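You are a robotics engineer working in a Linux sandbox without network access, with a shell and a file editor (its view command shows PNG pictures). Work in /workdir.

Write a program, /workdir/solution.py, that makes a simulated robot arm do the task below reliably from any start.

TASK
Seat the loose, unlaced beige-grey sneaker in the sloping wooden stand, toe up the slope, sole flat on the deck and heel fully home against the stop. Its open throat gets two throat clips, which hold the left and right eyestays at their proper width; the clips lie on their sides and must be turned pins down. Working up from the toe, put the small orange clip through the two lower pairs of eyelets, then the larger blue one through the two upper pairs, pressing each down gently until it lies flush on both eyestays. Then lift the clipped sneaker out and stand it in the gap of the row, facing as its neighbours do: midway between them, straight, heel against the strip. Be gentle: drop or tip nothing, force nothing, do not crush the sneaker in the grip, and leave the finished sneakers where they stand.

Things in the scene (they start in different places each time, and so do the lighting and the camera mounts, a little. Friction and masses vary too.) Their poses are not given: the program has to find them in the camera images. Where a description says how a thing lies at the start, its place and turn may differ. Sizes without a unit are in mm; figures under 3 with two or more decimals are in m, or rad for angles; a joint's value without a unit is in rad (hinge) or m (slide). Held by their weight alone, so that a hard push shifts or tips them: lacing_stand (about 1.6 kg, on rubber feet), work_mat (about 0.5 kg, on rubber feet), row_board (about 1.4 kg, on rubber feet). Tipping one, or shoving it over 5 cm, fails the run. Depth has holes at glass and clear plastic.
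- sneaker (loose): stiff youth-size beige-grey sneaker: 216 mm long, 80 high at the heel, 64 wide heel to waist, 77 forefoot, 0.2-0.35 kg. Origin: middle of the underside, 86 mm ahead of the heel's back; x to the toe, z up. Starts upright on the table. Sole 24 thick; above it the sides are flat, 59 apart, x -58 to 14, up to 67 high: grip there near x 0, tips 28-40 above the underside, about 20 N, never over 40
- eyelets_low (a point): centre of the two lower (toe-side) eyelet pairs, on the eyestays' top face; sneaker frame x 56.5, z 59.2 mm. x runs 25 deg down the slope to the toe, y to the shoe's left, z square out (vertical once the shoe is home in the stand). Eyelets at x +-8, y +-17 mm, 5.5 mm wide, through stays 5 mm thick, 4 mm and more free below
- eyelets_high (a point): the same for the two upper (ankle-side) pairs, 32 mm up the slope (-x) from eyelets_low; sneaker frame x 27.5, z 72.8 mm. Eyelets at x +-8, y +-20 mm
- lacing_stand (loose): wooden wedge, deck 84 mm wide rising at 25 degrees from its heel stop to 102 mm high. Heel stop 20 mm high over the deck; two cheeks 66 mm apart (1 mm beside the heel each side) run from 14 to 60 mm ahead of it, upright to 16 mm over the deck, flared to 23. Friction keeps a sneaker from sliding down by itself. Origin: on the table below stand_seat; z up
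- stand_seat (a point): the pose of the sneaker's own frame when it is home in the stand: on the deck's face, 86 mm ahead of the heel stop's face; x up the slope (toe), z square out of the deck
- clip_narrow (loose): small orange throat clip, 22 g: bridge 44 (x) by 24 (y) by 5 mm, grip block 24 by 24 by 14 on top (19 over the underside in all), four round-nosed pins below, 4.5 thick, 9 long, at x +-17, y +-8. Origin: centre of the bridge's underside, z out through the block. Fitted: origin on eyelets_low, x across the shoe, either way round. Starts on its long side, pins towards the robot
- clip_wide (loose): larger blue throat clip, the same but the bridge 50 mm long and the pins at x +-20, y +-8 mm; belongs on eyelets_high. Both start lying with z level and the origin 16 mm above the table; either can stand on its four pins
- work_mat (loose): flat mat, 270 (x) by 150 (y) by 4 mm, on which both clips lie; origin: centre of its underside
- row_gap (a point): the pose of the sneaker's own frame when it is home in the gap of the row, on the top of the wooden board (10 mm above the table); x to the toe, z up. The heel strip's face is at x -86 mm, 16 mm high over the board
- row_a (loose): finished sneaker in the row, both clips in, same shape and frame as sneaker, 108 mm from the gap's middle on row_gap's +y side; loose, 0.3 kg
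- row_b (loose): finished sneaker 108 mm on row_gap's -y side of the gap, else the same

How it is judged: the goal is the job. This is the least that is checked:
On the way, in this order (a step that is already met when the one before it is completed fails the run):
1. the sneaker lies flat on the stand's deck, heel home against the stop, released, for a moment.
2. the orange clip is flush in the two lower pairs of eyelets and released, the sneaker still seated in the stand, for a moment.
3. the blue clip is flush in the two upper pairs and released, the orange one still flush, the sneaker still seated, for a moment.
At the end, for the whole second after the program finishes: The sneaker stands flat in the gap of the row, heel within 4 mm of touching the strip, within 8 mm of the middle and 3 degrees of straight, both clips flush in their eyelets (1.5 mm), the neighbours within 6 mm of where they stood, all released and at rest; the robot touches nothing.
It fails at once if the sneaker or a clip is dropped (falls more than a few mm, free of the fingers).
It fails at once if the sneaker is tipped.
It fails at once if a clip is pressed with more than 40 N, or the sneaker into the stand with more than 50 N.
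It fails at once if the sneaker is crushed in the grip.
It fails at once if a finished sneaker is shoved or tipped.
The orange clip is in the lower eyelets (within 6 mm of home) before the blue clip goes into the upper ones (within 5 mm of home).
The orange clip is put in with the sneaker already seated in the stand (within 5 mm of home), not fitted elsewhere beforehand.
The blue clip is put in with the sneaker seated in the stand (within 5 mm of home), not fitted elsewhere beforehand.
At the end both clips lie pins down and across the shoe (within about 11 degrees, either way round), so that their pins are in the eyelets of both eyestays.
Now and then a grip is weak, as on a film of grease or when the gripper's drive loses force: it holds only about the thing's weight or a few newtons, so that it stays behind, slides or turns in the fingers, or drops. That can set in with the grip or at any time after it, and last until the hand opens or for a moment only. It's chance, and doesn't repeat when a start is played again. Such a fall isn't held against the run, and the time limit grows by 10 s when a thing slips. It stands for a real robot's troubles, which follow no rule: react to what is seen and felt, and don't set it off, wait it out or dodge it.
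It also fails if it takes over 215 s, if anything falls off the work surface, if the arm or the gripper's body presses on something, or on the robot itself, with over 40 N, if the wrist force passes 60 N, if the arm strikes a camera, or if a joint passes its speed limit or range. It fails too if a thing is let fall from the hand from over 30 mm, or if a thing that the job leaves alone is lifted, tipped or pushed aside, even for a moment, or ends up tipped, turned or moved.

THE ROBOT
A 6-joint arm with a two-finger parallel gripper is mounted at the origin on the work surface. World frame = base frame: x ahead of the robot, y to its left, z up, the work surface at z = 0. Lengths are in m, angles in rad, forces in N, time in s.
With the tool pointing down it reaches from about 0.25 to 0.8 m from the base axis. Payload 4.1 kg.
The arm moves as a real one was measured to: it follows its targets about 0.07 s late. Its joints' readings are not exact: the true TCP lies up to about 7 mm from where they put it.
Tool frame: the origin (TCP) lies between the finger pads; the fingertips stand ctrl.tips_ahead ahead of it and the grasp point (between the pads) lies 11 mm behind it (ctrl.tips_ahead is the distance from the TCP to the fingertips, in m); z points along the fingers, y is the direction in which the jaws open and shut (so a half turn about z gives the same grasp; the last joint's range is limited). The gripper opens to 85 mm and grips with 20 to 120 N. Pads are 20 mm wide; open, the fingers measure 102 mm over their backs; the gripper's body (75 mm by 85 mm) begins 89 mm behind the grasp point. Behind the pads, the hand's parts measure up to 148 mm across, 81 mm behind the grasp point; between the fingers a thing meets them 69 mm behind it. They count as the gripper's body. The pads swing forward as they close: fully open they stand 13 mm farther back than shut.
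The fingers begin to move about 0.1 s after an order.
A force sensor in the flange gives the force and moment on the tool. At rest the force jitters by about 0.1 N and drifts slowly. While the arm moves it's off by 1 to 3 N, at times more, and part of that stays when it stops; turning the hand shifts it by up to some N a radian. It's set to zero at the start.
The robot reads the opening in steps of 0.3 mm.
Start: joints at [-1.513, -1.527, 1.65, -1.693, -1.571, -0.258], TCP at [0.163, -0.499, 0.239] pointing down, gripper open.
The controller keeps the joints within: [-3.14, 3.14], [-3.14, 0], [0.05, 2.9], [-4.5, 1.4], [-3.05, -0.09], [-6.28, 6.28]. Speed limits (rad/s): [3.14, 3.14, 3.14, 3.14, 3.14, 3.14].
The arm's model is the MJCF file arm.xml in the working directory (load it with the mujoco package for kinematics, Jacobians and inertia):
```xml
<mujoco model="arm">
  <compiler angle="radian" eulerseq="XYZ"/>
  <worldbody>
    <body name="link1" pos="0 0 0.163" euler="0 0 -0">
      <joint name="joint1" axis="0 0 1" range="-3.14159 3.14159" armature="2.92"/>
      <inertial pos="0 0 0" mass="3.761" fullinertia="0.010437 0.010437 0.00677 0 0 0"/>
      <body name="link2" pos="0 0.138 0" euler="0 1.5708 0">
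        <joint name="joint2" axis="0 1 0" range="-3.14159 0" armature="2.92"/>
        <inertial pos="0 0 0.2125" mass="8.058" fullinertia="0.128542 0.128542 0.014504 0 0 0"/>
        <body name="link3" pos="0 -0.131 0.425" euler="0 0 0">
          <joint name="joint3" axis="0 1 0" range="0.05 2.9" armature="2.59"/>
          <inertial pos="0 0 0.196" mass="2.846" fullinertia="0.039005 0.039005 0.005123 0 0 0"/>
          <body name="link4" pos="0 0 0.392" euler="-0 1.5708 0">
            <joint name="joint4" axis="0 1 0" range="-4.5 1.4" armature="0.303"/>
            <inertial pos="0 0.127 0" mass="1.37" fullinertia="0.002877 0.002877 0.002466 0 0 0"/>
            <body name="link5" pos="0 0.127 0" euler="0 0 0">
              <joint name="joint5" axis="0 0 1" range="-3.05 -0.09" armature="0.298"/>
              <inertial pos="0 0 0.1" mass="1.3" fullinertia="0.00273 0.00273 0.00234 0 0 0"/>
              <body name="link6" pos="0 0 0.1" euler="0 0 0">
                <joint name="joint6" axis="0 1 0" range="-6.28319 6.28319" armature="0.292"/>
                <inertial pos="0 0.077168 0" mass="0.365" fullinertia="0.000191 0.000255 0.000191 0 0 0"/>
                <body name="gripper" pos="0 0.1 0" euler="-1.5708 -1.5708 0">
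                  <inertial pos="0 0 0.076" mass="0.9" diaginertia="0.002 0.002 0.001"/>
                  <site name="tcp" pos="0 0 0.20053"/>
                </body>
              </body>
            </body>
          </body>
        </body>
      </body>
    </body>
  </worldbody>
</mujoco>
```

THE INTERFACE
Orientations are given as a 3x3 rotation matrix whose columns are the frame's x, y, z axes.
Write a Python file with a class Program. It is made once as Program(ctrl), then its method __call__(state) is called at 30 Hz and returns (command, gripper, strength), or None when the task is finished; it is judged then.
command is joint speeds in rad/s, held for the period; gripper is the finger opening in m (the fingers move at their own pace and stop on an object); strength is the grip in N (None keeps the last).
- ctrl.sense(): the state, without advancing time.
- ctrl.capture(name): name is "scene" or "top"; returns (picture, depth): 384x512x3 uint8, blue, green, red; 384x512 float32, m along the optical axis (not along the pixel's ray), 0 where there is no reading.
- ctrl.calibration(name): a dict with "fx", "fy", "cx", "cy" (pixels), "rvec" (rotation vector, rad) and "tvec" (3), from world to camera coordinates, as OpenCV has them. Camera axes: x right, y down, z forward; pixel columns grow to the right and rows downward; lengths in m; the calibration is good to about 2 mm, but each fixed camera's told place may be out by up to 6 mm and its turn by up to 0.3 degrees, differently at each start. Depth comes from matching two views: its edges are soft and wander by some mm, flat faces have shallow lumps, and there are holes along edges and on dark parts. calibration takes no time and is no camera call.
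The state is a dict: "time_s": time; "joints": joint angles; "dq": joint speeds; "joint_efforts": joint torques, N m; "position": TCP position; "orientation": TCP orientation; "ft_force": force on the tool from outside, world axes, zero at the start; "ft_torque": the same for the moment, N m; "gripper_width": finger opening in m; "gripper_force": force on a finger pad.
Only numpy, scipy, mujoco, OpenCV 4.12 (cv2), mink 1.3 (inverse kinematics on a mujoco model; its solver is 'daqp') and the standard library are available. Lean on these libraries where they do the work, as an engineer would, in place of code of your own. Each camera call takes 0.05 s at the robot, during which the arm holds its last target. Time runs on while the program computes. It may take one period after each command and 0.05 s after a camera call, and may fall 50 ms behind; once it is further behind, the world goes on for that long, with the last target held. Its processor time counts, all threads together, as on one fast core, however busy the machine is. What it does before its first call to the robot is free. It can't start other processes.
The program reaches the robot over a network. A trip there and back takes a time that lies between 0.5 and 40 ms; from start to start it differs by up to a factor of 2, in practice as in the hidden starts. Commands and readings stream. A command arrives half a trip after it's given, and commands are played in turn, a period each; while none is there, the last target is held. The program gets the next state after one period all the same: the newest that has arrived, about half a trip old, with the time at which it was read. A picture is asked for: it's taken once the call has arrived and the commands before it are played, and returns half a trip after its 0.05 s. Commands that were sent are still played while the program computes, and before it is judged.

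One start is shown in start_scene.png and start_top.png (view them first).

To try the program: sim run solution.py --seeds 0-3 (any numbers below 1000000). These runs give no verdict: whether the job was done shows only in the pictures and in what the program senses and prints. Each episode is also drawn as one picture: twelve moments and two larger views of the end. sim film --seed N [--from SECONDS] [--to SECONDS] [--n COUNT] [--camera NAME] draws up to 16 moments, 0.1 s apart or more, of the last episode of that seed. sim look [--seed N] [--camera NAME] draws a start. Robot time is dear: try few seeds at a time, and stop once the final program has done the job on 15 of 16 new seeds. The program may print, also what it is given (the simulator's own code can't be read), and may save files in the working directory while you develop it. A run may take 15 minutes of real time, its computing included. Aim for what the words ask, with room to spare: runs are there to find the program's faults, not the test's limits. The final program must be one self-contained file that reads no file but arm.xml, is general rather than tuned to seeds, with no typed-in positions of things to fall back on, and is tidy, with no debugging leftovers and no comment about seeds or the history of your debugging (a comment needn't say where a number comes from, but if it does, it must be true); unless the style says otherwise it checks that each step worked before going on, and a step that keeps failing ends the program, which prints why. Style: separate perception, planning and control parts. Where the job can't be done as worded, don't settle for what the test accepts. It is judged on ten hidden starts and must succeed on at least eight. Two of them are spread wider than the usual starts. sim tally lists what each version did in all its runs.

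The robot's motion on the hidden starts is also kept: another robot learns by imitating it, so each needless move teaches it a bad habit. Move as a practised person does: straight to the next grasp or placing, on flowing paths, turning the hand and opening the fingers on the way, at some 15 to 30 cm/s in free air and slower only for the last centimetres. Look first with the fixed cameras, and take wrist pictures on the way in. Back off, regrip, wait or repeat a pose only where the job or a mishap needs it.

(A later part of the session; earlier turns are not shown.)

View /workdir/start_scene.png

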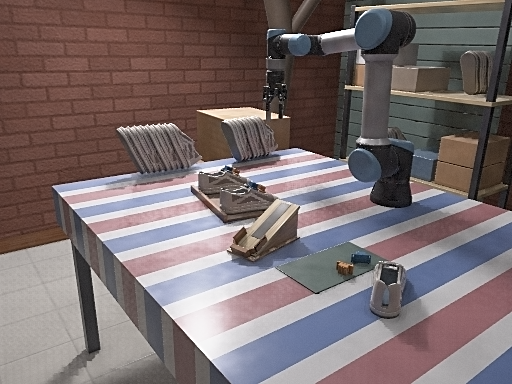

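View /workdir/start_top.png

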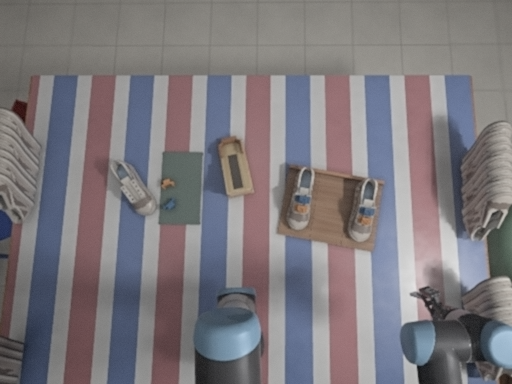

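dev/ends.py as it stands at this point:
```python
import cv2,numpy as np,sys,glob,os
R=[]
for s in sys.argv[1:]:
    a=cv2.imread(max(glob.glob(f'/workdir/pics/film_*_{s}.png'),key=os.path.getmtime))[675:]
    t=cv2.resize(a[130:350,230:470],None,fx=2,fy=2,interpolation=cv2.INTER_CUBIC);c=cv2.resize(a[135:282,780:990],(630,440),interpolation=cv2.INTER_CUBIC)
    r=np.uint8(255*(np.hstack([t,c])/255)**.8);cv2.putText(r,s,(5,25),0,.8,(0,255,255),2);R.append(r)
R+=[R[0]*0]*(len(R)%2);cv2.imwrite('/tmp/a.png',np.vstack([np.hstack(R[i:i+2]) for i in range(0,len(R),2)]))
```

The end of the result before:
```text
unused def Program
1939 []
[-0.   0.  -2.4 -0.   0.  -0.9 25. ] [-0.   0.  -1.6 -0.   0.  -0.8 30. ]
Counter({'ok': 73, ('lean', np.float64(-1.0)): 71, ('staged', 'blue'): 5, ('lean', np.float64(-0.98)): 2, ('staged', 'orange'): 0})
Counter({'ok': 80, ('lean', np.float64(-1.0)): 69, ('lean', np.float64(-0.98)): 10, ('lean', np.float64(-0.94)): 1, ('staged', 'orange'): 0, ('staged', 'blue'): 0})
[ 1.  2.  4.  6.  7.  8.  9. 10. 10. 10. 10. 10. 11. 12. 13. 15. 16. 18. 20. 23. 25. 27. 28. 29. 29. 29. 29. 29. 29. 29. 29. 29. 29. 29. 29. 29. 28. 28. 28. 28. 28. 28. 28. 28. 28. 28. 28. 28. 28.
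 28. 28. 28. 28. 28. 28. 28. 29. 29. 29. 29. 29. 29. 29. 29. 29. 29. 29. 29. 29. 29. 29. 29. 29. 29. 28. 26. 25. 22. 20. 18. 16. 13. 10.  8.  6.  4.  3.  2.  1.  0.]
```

```bash
cd /workdir; cat > dev/ends2.py <<'E'
import cv2,numpy as np,sys,glob,os
R=[]
for s in sys.argv[1:]:
    a=cv2.imread(max(glob.glob(f'/workdir/pics/film_*_{s}.png'),key=os.path.getmtime))[675:]
    c=np.float32(a[165:225,780:915]);b,g,r=np.moveaxis(c,-1,0);m=cv2.GaussianBlur(np.maximum(np.minimum(r-g,2*(g-b))-.2*r,0)+3*((b>1.25*r)&(r<70)&(b-g>8)),(0,0),9);y,x=np.unravel_index(m.argmax(),m.shape);x+=780;y+=165
    r=np.uint8(255*(cv2.resize(a[y-30:y+50,x-70:x+40],None,fx=6,fy=6,interpolation=cv2.INTER_CUBIC)/255)**.7);cv2.putText(r,s,(5,25),0,.8,(0,255,255),2);R.append(r)
n=3 if len(R)%3==0 else 2;R+=[R[0]*0]*(len(R)%n);cv2.imwrite('/tmp/a.png',np.vstack([np.hstack(R[i:i+n]) for i in range(0,len(R),n)]))
E
sim run solution.py --seeds 7001-7004 | grep -v -e drawn -e printed; python dev/ends2.py 7001 7002 7003 7004; sim tally | tail -1
```

View /tmp/a.png

```text
seed 7001: ran (35.98 s, 0.43 s of it while the program computed)
  peaks (forces smoothed over 0.04 s; joint_speed as a share of its limit): {'wrist_N': 7.16, 'joint_speed': 0.54}
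    10.5 s: the sneaker is seated, (0.6, -0.5, 1.2) mm from where expected
    18.7 s: the orange clip is in, (-0.0, 0.9, 0.1) mm from where expected
    26.3 s: the blue clip is in, (-0.0, 0.5, -0.2) mm from where expected
    33.6 s: the sneaker stands in the row, (0.0, -0.1, -0.4) mm from where expected
seed 7002: ran (37.25 s, 0.41 s of it while the program computed)
  peaks (forces smoothed over 0.04 s; joint_speed as a share of its limit): {'wrist_N': 7.08, 'joint_speed': 0.54}
    10.9 s: the sneaker is seated, (1.2, 0.1, 0.7) mm from where expected
    19.0 s: the orange clip is in, (-0.0, -2.2, -0.9) mm from where expected
    27.1 s: the blue clip is in, (0.1, -0.4, 0.2) mm from where expected
    34.9 s: the sneaker stands in the row, (0.5, -0.2, -0.7) mm from where expected
seed 7003: ran (37.73 s, 0.42 s of it while the program computed)
  peaks (forces smoothed over 0.04 s; joint_speed as a share of its limit): {'wrist_N': 7.17, 'joint_speed': 0.54}
    11.3 s: the sneaker is seated, (0.4, 0.3, 0.7) mm from where expected
    20.0 s: the orange clip is in, (0.3, -1.7, 1.7) mm from where expected
    27.4 s: the blue clip is in, (-0.1, -0.9, 2.0) mm from where expected
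    35.3 s: the sneaker stands in the row, (0.1, -0.1, -0.1) mm from where expected
seed 7004: ran (42.58 s, 0.82 s of it while the program computed)
  peaks (forces smoothed over 0.04 s; joint_speed as a share of its limit): {'wrist_N': 9.96, 'joint_speed': 0.55}
    10.2 s: the sneaker is seated, (0.6, 0.1, 1.3) mm from where expected
    17.6 s: the orange clip is in, (-0.0, -0.5, 3.6) mm from where expected
    While fitting the blue clip: the grip gave way
    32.6 s: the blue clip is in, (0.4, -0.8, 1.7) mm from where expected
    40.2 s: the sneaker stands in the row, (0.5, -0.1, -0.6) mm from where expected
4 run
version 29, solution.py as it stands: 4 runs, on seeds 7001-7004; peak wrist force 10 N, highest fall 1 mm, largest shift of a thing to be left alone 0 mm
```

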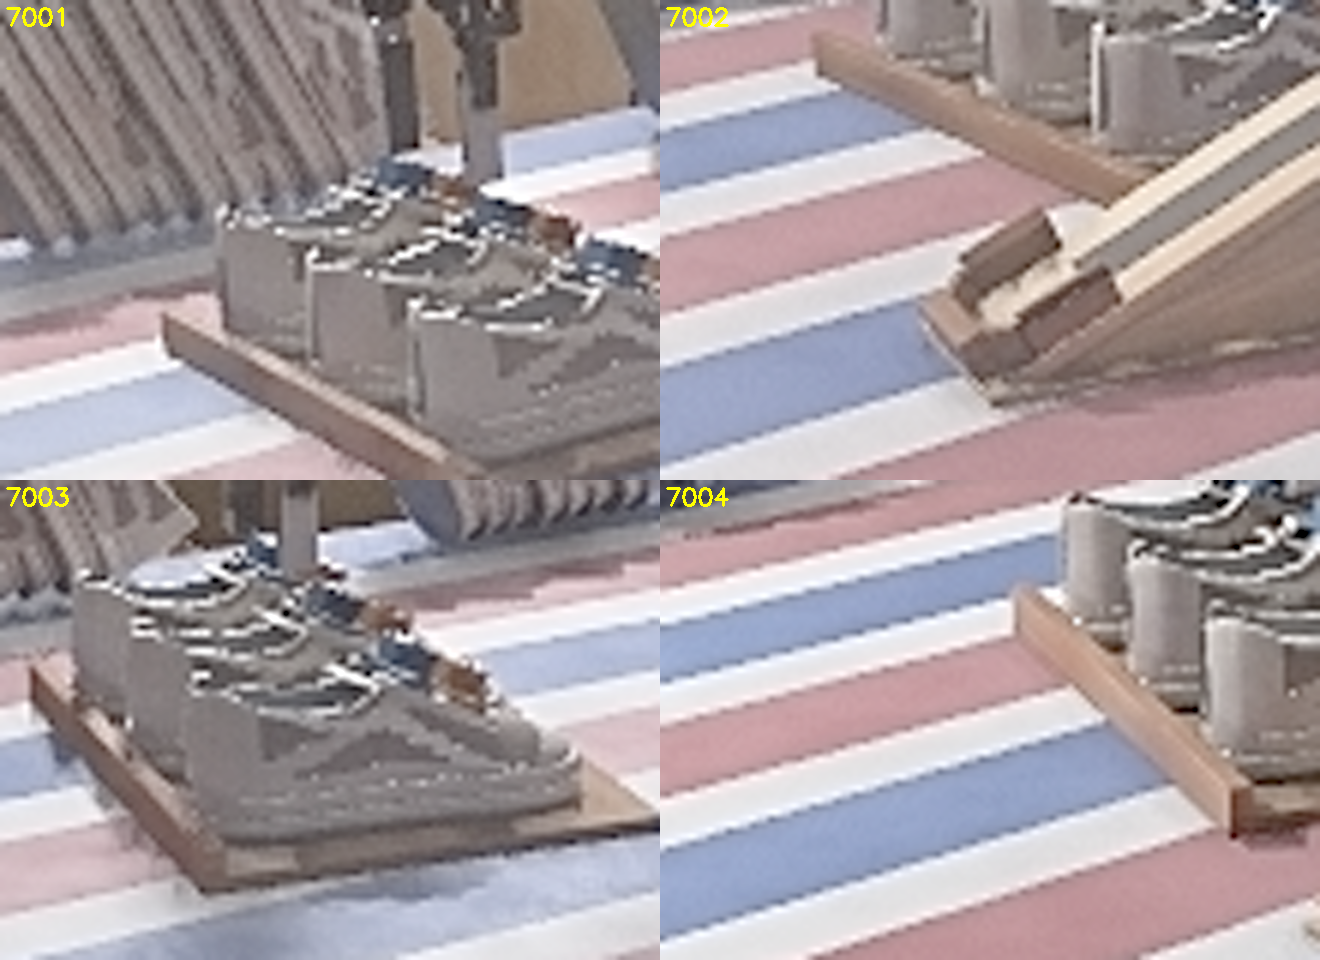

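```bash
cd /workdir; cat > dev/ends2.py <<'E'
import cv2,numpy as np,sys,glob,os
R=[]
for s in sys.argv[1:]:
    a=cv2.imread(max(glob.glob(f'/workdir/pics/film_*_{s}.png'),key=os.path.getmtime))[675:]
    r=np.uint8(255*(cv2.resize(a[165:245,770:930],None,fx=6,fy=6,interpolation=cv2.INTER_CUBIC)/255)**.7);cv2.putText(r,s,(5,25),0,.8,(0,255,255),2);R.append(r)
R+=[R[0]*0]*(len(R)%2);cv2.imwrite('/tmp/a.png',np.vstack([np.hstack(R[i:i+2]) for i in range(0,len(R),2)]))
E
sim run solution.py --seeds 7005-7008 | grep -v -e drawn -e printed; python dev/ends2.py 7002 7004 7005 7006 7007 7008; sim tally | tail -1
```

View /tmp/a.png

```text
seed 7005: ran (35.74 s, 0.37 s of it while the program computed)
  peaks (forces smoothed over 0.04 s; joint_speed as a share of its limit): {'wrist_N': 6.84, 'joint_speed': 0.54}
    10.6 s: the sneaker is seated, (0.5, 0.2, 1.6) mm from where expected
    18.5 s: the orange clip is in, (-0.0, -0.1, 1.9) mm from where expected
    26.4 s: the blue clip is in, (-0.0, 0.8, 1.8) mm from where expected
    33.3 s: the sneaker stands in the row, (1.4, -0.0, -0.4) mm from where expected
seed 7006: ran (36.05 s, 0.44 s of it while the program computed)
  peaks (forces smoothed over 0.04 s; joint_speed as a share of its limit): {'wrist_N': 6.22, 'joint_speed': 0.54}
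    10.3 s: the sneaker is seated, (1.4, -0.0, 1.4) mm from where expected
    18.2 s: the orange clip is in, (-0.1, 0.9, -0.3) mm from where expected
    26.6 s: the blue clip is in, (-0.0, 1.0, 0.3) mm from where expected
    33.6 s: the sneaker stands in the row, (0.5, -0.0, -0.7) mm from where expected
seed 7007: ran (35.77 s, 0.42 s of it while the program computed)
  peaks (forces smoothed over 0.04 s; joint_speed as a share of its limit): {'wrist_N': 6.92, 'joint_speed': 0.55}
    10.5 s: the sneaker is seated, (-0.4, 0.2, 1.6) mm from where expected
    18.0 s: the orange clip is in, (0.0, -1.5, 1.6) mm from where expected
    25.7 s: the blue clip is in, (0.0, -1.2, 0.7) mm from where expected
    33.4 s: the sneaker stands in the row, (0.2, -0.0, -0.1) mm from where expected
seed 7008: ran (36.86 s, 0.48 s of it while the program computed)
  peaks (forces smoothed over 0.04 s; joint_speed as a share of its limit): {'wrist_N': 6.64, 'joint_speed': 0.54}
    10.7 s: the sneaker is seated, (2.2, 0.5, 4.4) mm from where expected
    18.7 s: the orange clip is in, (-0.2, -0.7, 1.4) mm from where expected
    26.2 s: the blue clip is in, (-0.3, -0.8, 2.5) mm from where expected
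    34.5 s: the sneaker stands in the row, (-1.2, -0.0, 0.0) mm from where expected
4 run
version 29, solution.py as it stands: 8 runs, on seeds 7001-7008; peak wrist force 10 N, highest fall 1 mm, largest shift of a thing to be left alone 0 mm
```

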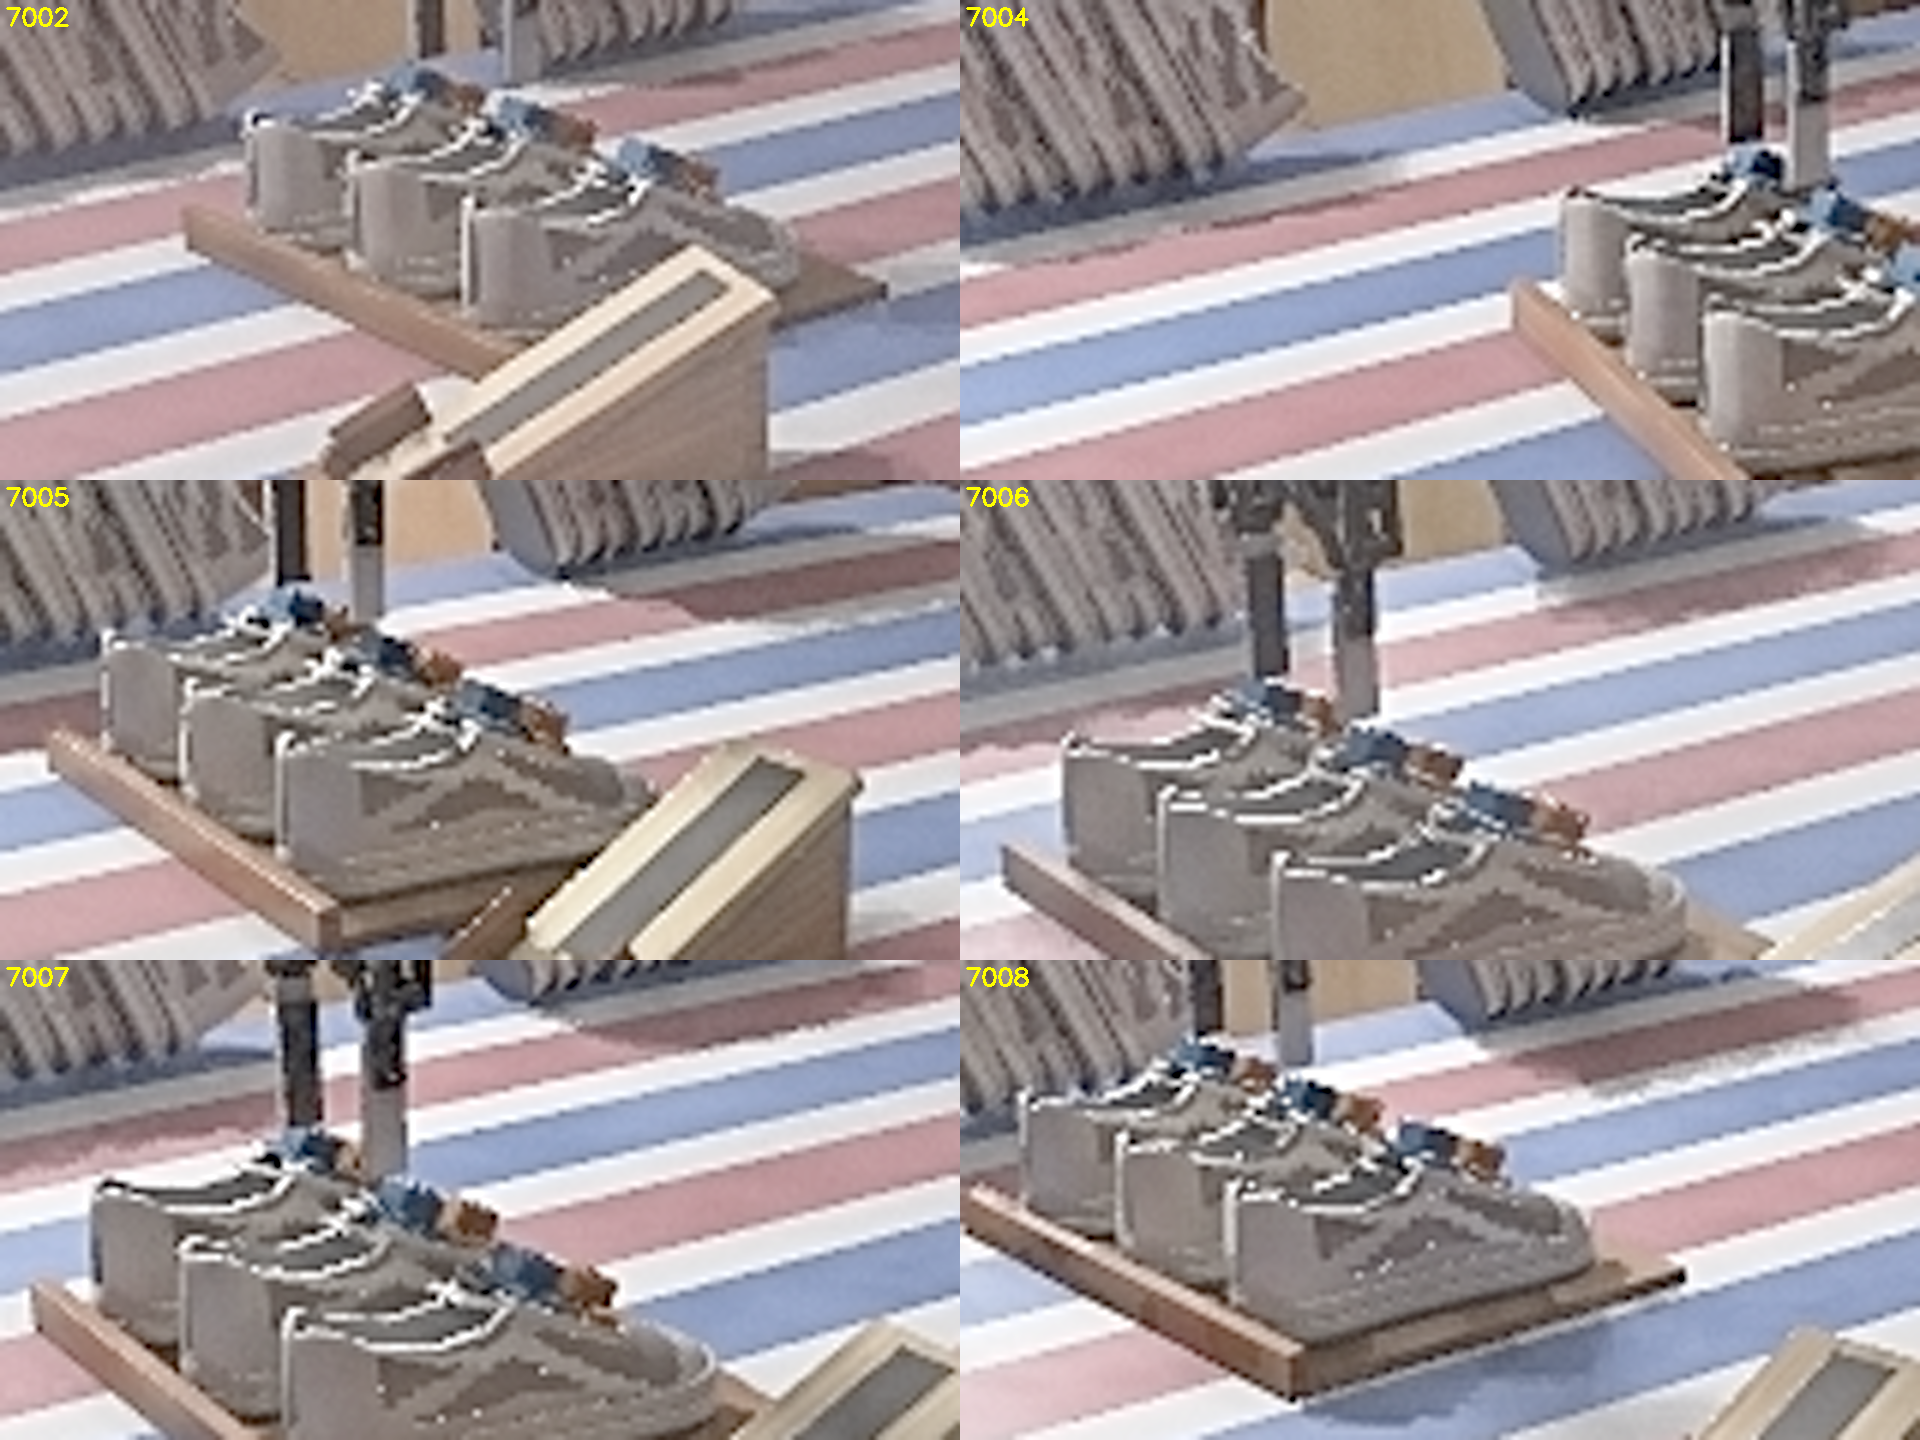

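```bash
cd /workdir; sed -i 's/770:930/775:950/' dev/ends2.py; sim run solution.py --seeds 7009-7012 | grep -v -e drawn -e printed; python dev/ends2.py 7009 7010 7011 7012; sim tally | tail -1
```

View /tmp/a.png

```text
seed 7009: ran (35.18 s, 0.43 s of it while the program computed)
  peaks (forces smoothed over 0.04 s; joint_speed as a share of its limit): {'wrist_N': 7.04, 'joint_speed': 0.54}
    10.5 s: the sneaker is seated, (-0.0, -0.3, 1.7) mm from where expected
    18.1 s: the orange clip is in, (0.0, 0.6, 2.5) mm from where expected
    25.7 s: the blue clip is in, (-0.0, 0.6, 0.7) mm from where expected
    32.8 s: the sneaker stands in the row, (0.2, 0.0, -0.6) mm from where expected
seed 7010: ran (44.24 s, 0.87 s of it while the program computed)
  peaks (forces smoothed over 0.04 s; joint_speed as a share of its limit): {'wrist_N': 7.96, 'joint_speed': 0.54}
    While seating the sneaker: the grip gave way
    17.1 s: the sneaker is seated, (-0.0, -0.5, 0.9) mm from where expected
    27.2 s: the orange clip is in, (-0.0, 0.4, 0.4) mm from where expected
    34.7 s: the blue clip is in, (0.2, 0.3, 1.4) mm from where expected
    41.8 s: the sneaker stands in the row, (0.5, -0.1, -0.4) mm from where expected
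seed 7011: ran (39.87 s, 0.56 s of it while the program computed)
  peaks (forces smoothed over 0.04 s; joint_speed as a share of its limit): {'wrist_N': 9.24, 'joint_speed': 0.55}
    10.5 s: the sneaker is seated, (-0.9, -0.6, -0.3) mm from where expected
    18.1 s: the orange clip is in, (-0.1, 0.5, 0.2) mm from where expected
    30.2 s: the blue clip is in, (-0.1, 0.4, 1.8) mm from where expected
    37.5 s: the sneaker stands in the row, (-0.6, -0.0, 0.1) mm from where expected
seed 7012: ran (43.78 s, 0.78 s of it while the program computed)
  peaks (forces smoothed over 0.04 s; joint_speed as a share of its limit): {'wrist_N': 6.94, 'joint_speed': 0.54}
    11.2 s: the sneaker is seated, (1.3, -0.0, 0.7) mm from where expected
    19.3 s: the orange clip is in, (-0.0, 0.3, 0.0) mm from where expected
    While fitting the blue clip: the grip gave way
    34.1 s: the blue clip is in, (-0.2, -0.4, 1.1) mm from where expected
    41.4 s: the sneaker stands in the row, (-0.1, -0.1, 0.2) mm from where expected
4 run
version 29, solution.py as it stands: 12 runs, on seeds 7001-7012; peak wrist force 10 N, highest fall 1 mm, largest shift of a thing to be left alone 0 mm
```

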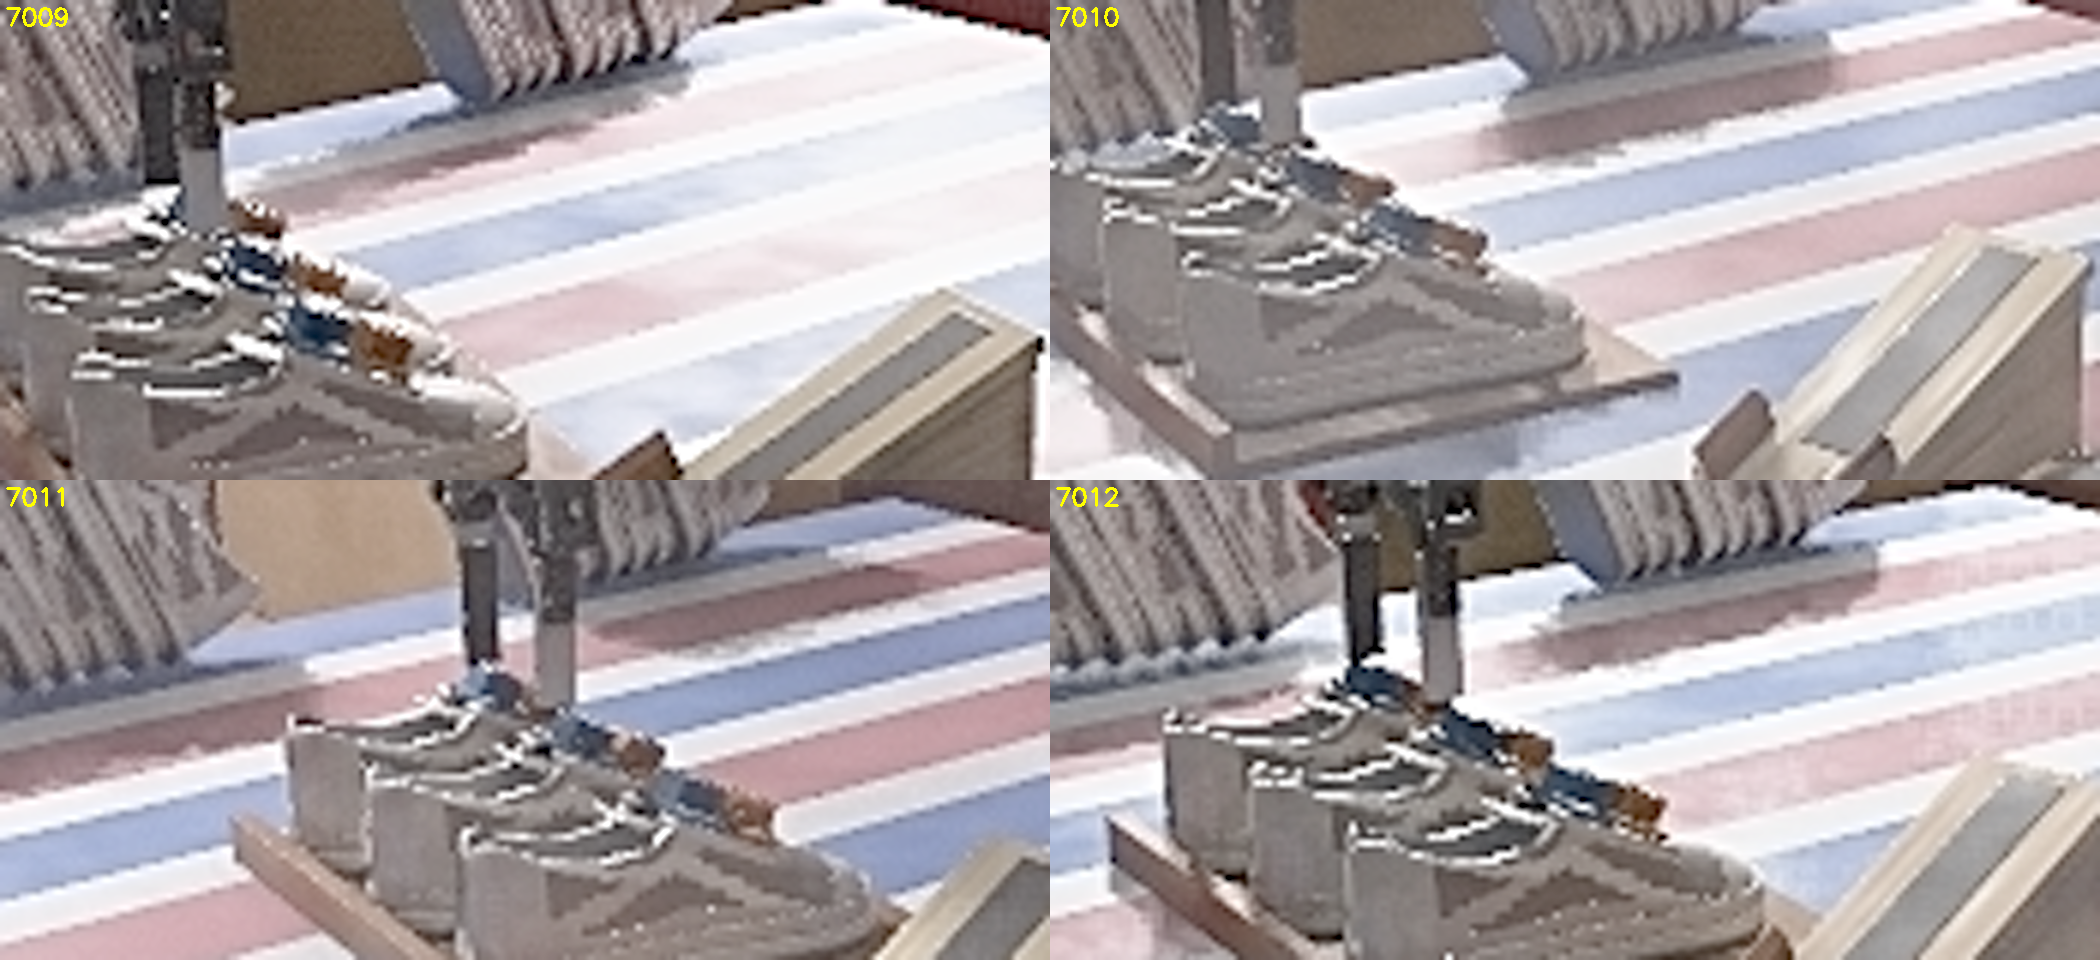

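```bash
cd /workdir; sim run solution.py --seeds 7013-7016 | grep -v -e drawn -e printed; python dev/ends2.py 7013 7014 7015 7016; sim tally | tail -1; grep -n -i "note(\|dbg\|seed\|debug\|pickle\|open(" solution.py; grep -n "#" solution.py | grep -v "====\|# ----"
```

View /tmp/a.png

```text
seed 7013: ran (35.88 s, 0.4 s of it while the program computed)
  peaks (forces smoothed over 0.04 s; joint_speed as a share of its limit): {'wrist_N': 7.4, 'joint_speed': 0.55}
    10.4 s: the sneaker is seated, (0.7, -0.2, 1.3) mm from where expected
    18.4 s: the orange clip is in, (0.1, 0.3, 1.3) mm from where expected
    26.1 s: the blue clip is in, (-0.2, 0.3, 1.3) mm from where expected
    33.5 s: the sneaker stands in the row, (0.7, -0.2, -0.6) mm from where expected
seed 7014: ran (39.55 s, 0.54 s of it while the program computed)
  peaks (forces smoothed over 0.04 s; joint_speed as a share of its limit): {'wrist_N': 9.32, 'joint_speed': 0.55}
    10.1 s: the sneaker is seated, (1.3, -0.7, 1.4) mm from where expected
    17.6 s: the orange clip is in, (-0.0, -0.2, 2.5) mm from where expected
    29.4 s: the blue clip is in, (-0.0, -1.8, 0.6) mm from where expected
    37.1 s: the sneaker stands in the row, (0.1, -0.2, -0.7) mm from where expected
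seed 7015: ran (49.51 s, 0.94 s of it while the program computed)
  peaks (forces smoothed over 0.04 s; joint_speed as a share of its limit): {'wrist_N': 7.89, 'joint_speed': 0.54}
    10.7 s: the sneaker is seated, (0.6, 0.2, 1.1) mm from where expected
    18.1 s: the orange clip is in, (-0.0, -0.8, 2.2) mm from where expected
    While fitting the blue clip: the pins are not in the eyelets
    39.9 s: the blue clip is in, (-0.0, 1.2, 0.7) mm from where expected
    47.1 s: the sneaker stands in the row, (-0.3, -0.0, -0.0) mm from where expected
seed 7016: ran (36.32 s, 0.41 s of it while the program computed)
  peaks (forces smoothed over 0.04 s; joint_speed as a share of its limit): {'wrist_N': 7.26, 'joint_speed': 0.54}
    11.0 s: the sneaker is seated, (0.6, -0.3, 1.2) mm from where expected
    18.9 s: the orange clip is in, (-0.1, 0.3, 1.1) mm from where expected
    26.9 s: the blue clip is in, (-0.0, 0.6, 0.2) mm from where expected
    33.9 s: the sneaker stands in the row, (0.2, -0.0, -0.4) mm from where expected
4 run
version 29, solution.py as it stands: 16 runs, on seeds 7001-7016; peak wrist force 10 N, highest fall 1 mm, largest shift of a thing to be left alone 0 mm
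1454:    def open(self, width):
1604:        yield from robot.open(0.08 if is_sneaker else robot.held_width + JAW_ROOM)
1842:        yield from robot.open(0.085 if thing is None else max(robot.opening, self.jaw_opening(thing)))
36:# Models
77:STAND_TO_SEAT = pose((0, 0, 49.3 * MM), -24.6 * DEG * Y)     # as measured by sight and touch
89:    half_length: float      # mm
90:    pin_x: float            # mm
91:    home: np.ndarray        # its fitted pose in the sneaker's frame
100:# The ways a clip rests on a plane, with its middle over the plane's origin.
275:        self.loose = {}         # pose of each clip that lies about
276:        self.fitted = set()     # the clips that are in the sneaker
332:# Perception
337:HUE_BLUR = 1.85     # pixels; the cameras resolve hue less well than brightness
731:ENOUGH_EYELETS = 6      # to tell the sneaker's heading
741:    # A dot is darker than its surroundings in every direction: the lesser curvature is positive.
771:    # The joint errors, the base's shift, the scene camera's shift and its turn: their usual
772:    # values, as measured on this arm, and how far from these they are likely to be.
779:        for count in range(3):      # build the distance fields before the clock starts
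976:        # Depth tells tilt poorly, so lying flat on a support is preferred if that fits about as well.
1023:# Planning
1057:PAD_ABOVE_BRIDGE = 1.8      # mm
1272:            # Where the arm would be overstretched, the wrist is tucked in towards the base.
1335:            # Clips ride loose in a carried sneaker, so it must not sink away under them.
1349:# Control
1359:    YIELD = 1.1e-3      # m/s of giving way per N
1360:    BUMP = 16.0         # N of sudden force that stops a free move
1532:        self.astray = set()     # clips that may no longer be where they were last seen
1639:            # Held up early: either it has caught on a rim or it has slid down in the fingers.
1668:        # If the stop is felt farther up the slope than it was seen, touch is believed.
```

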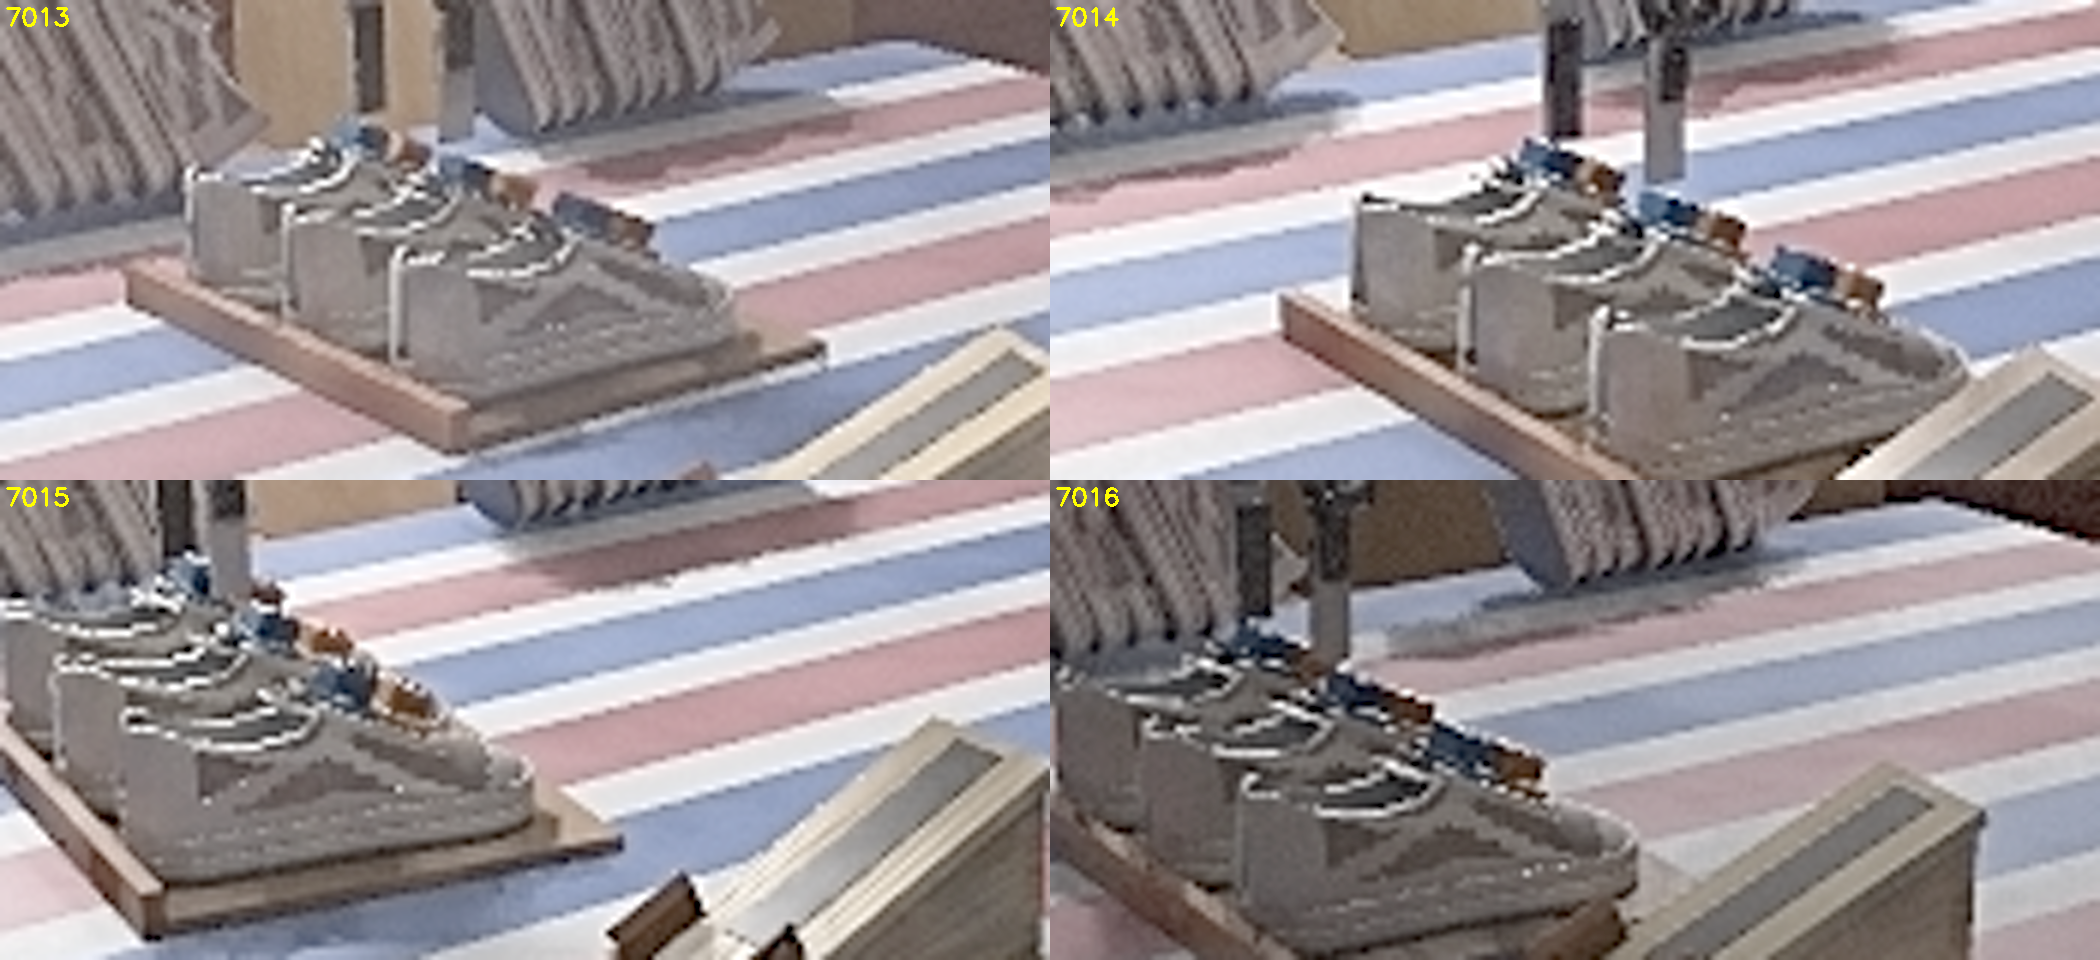

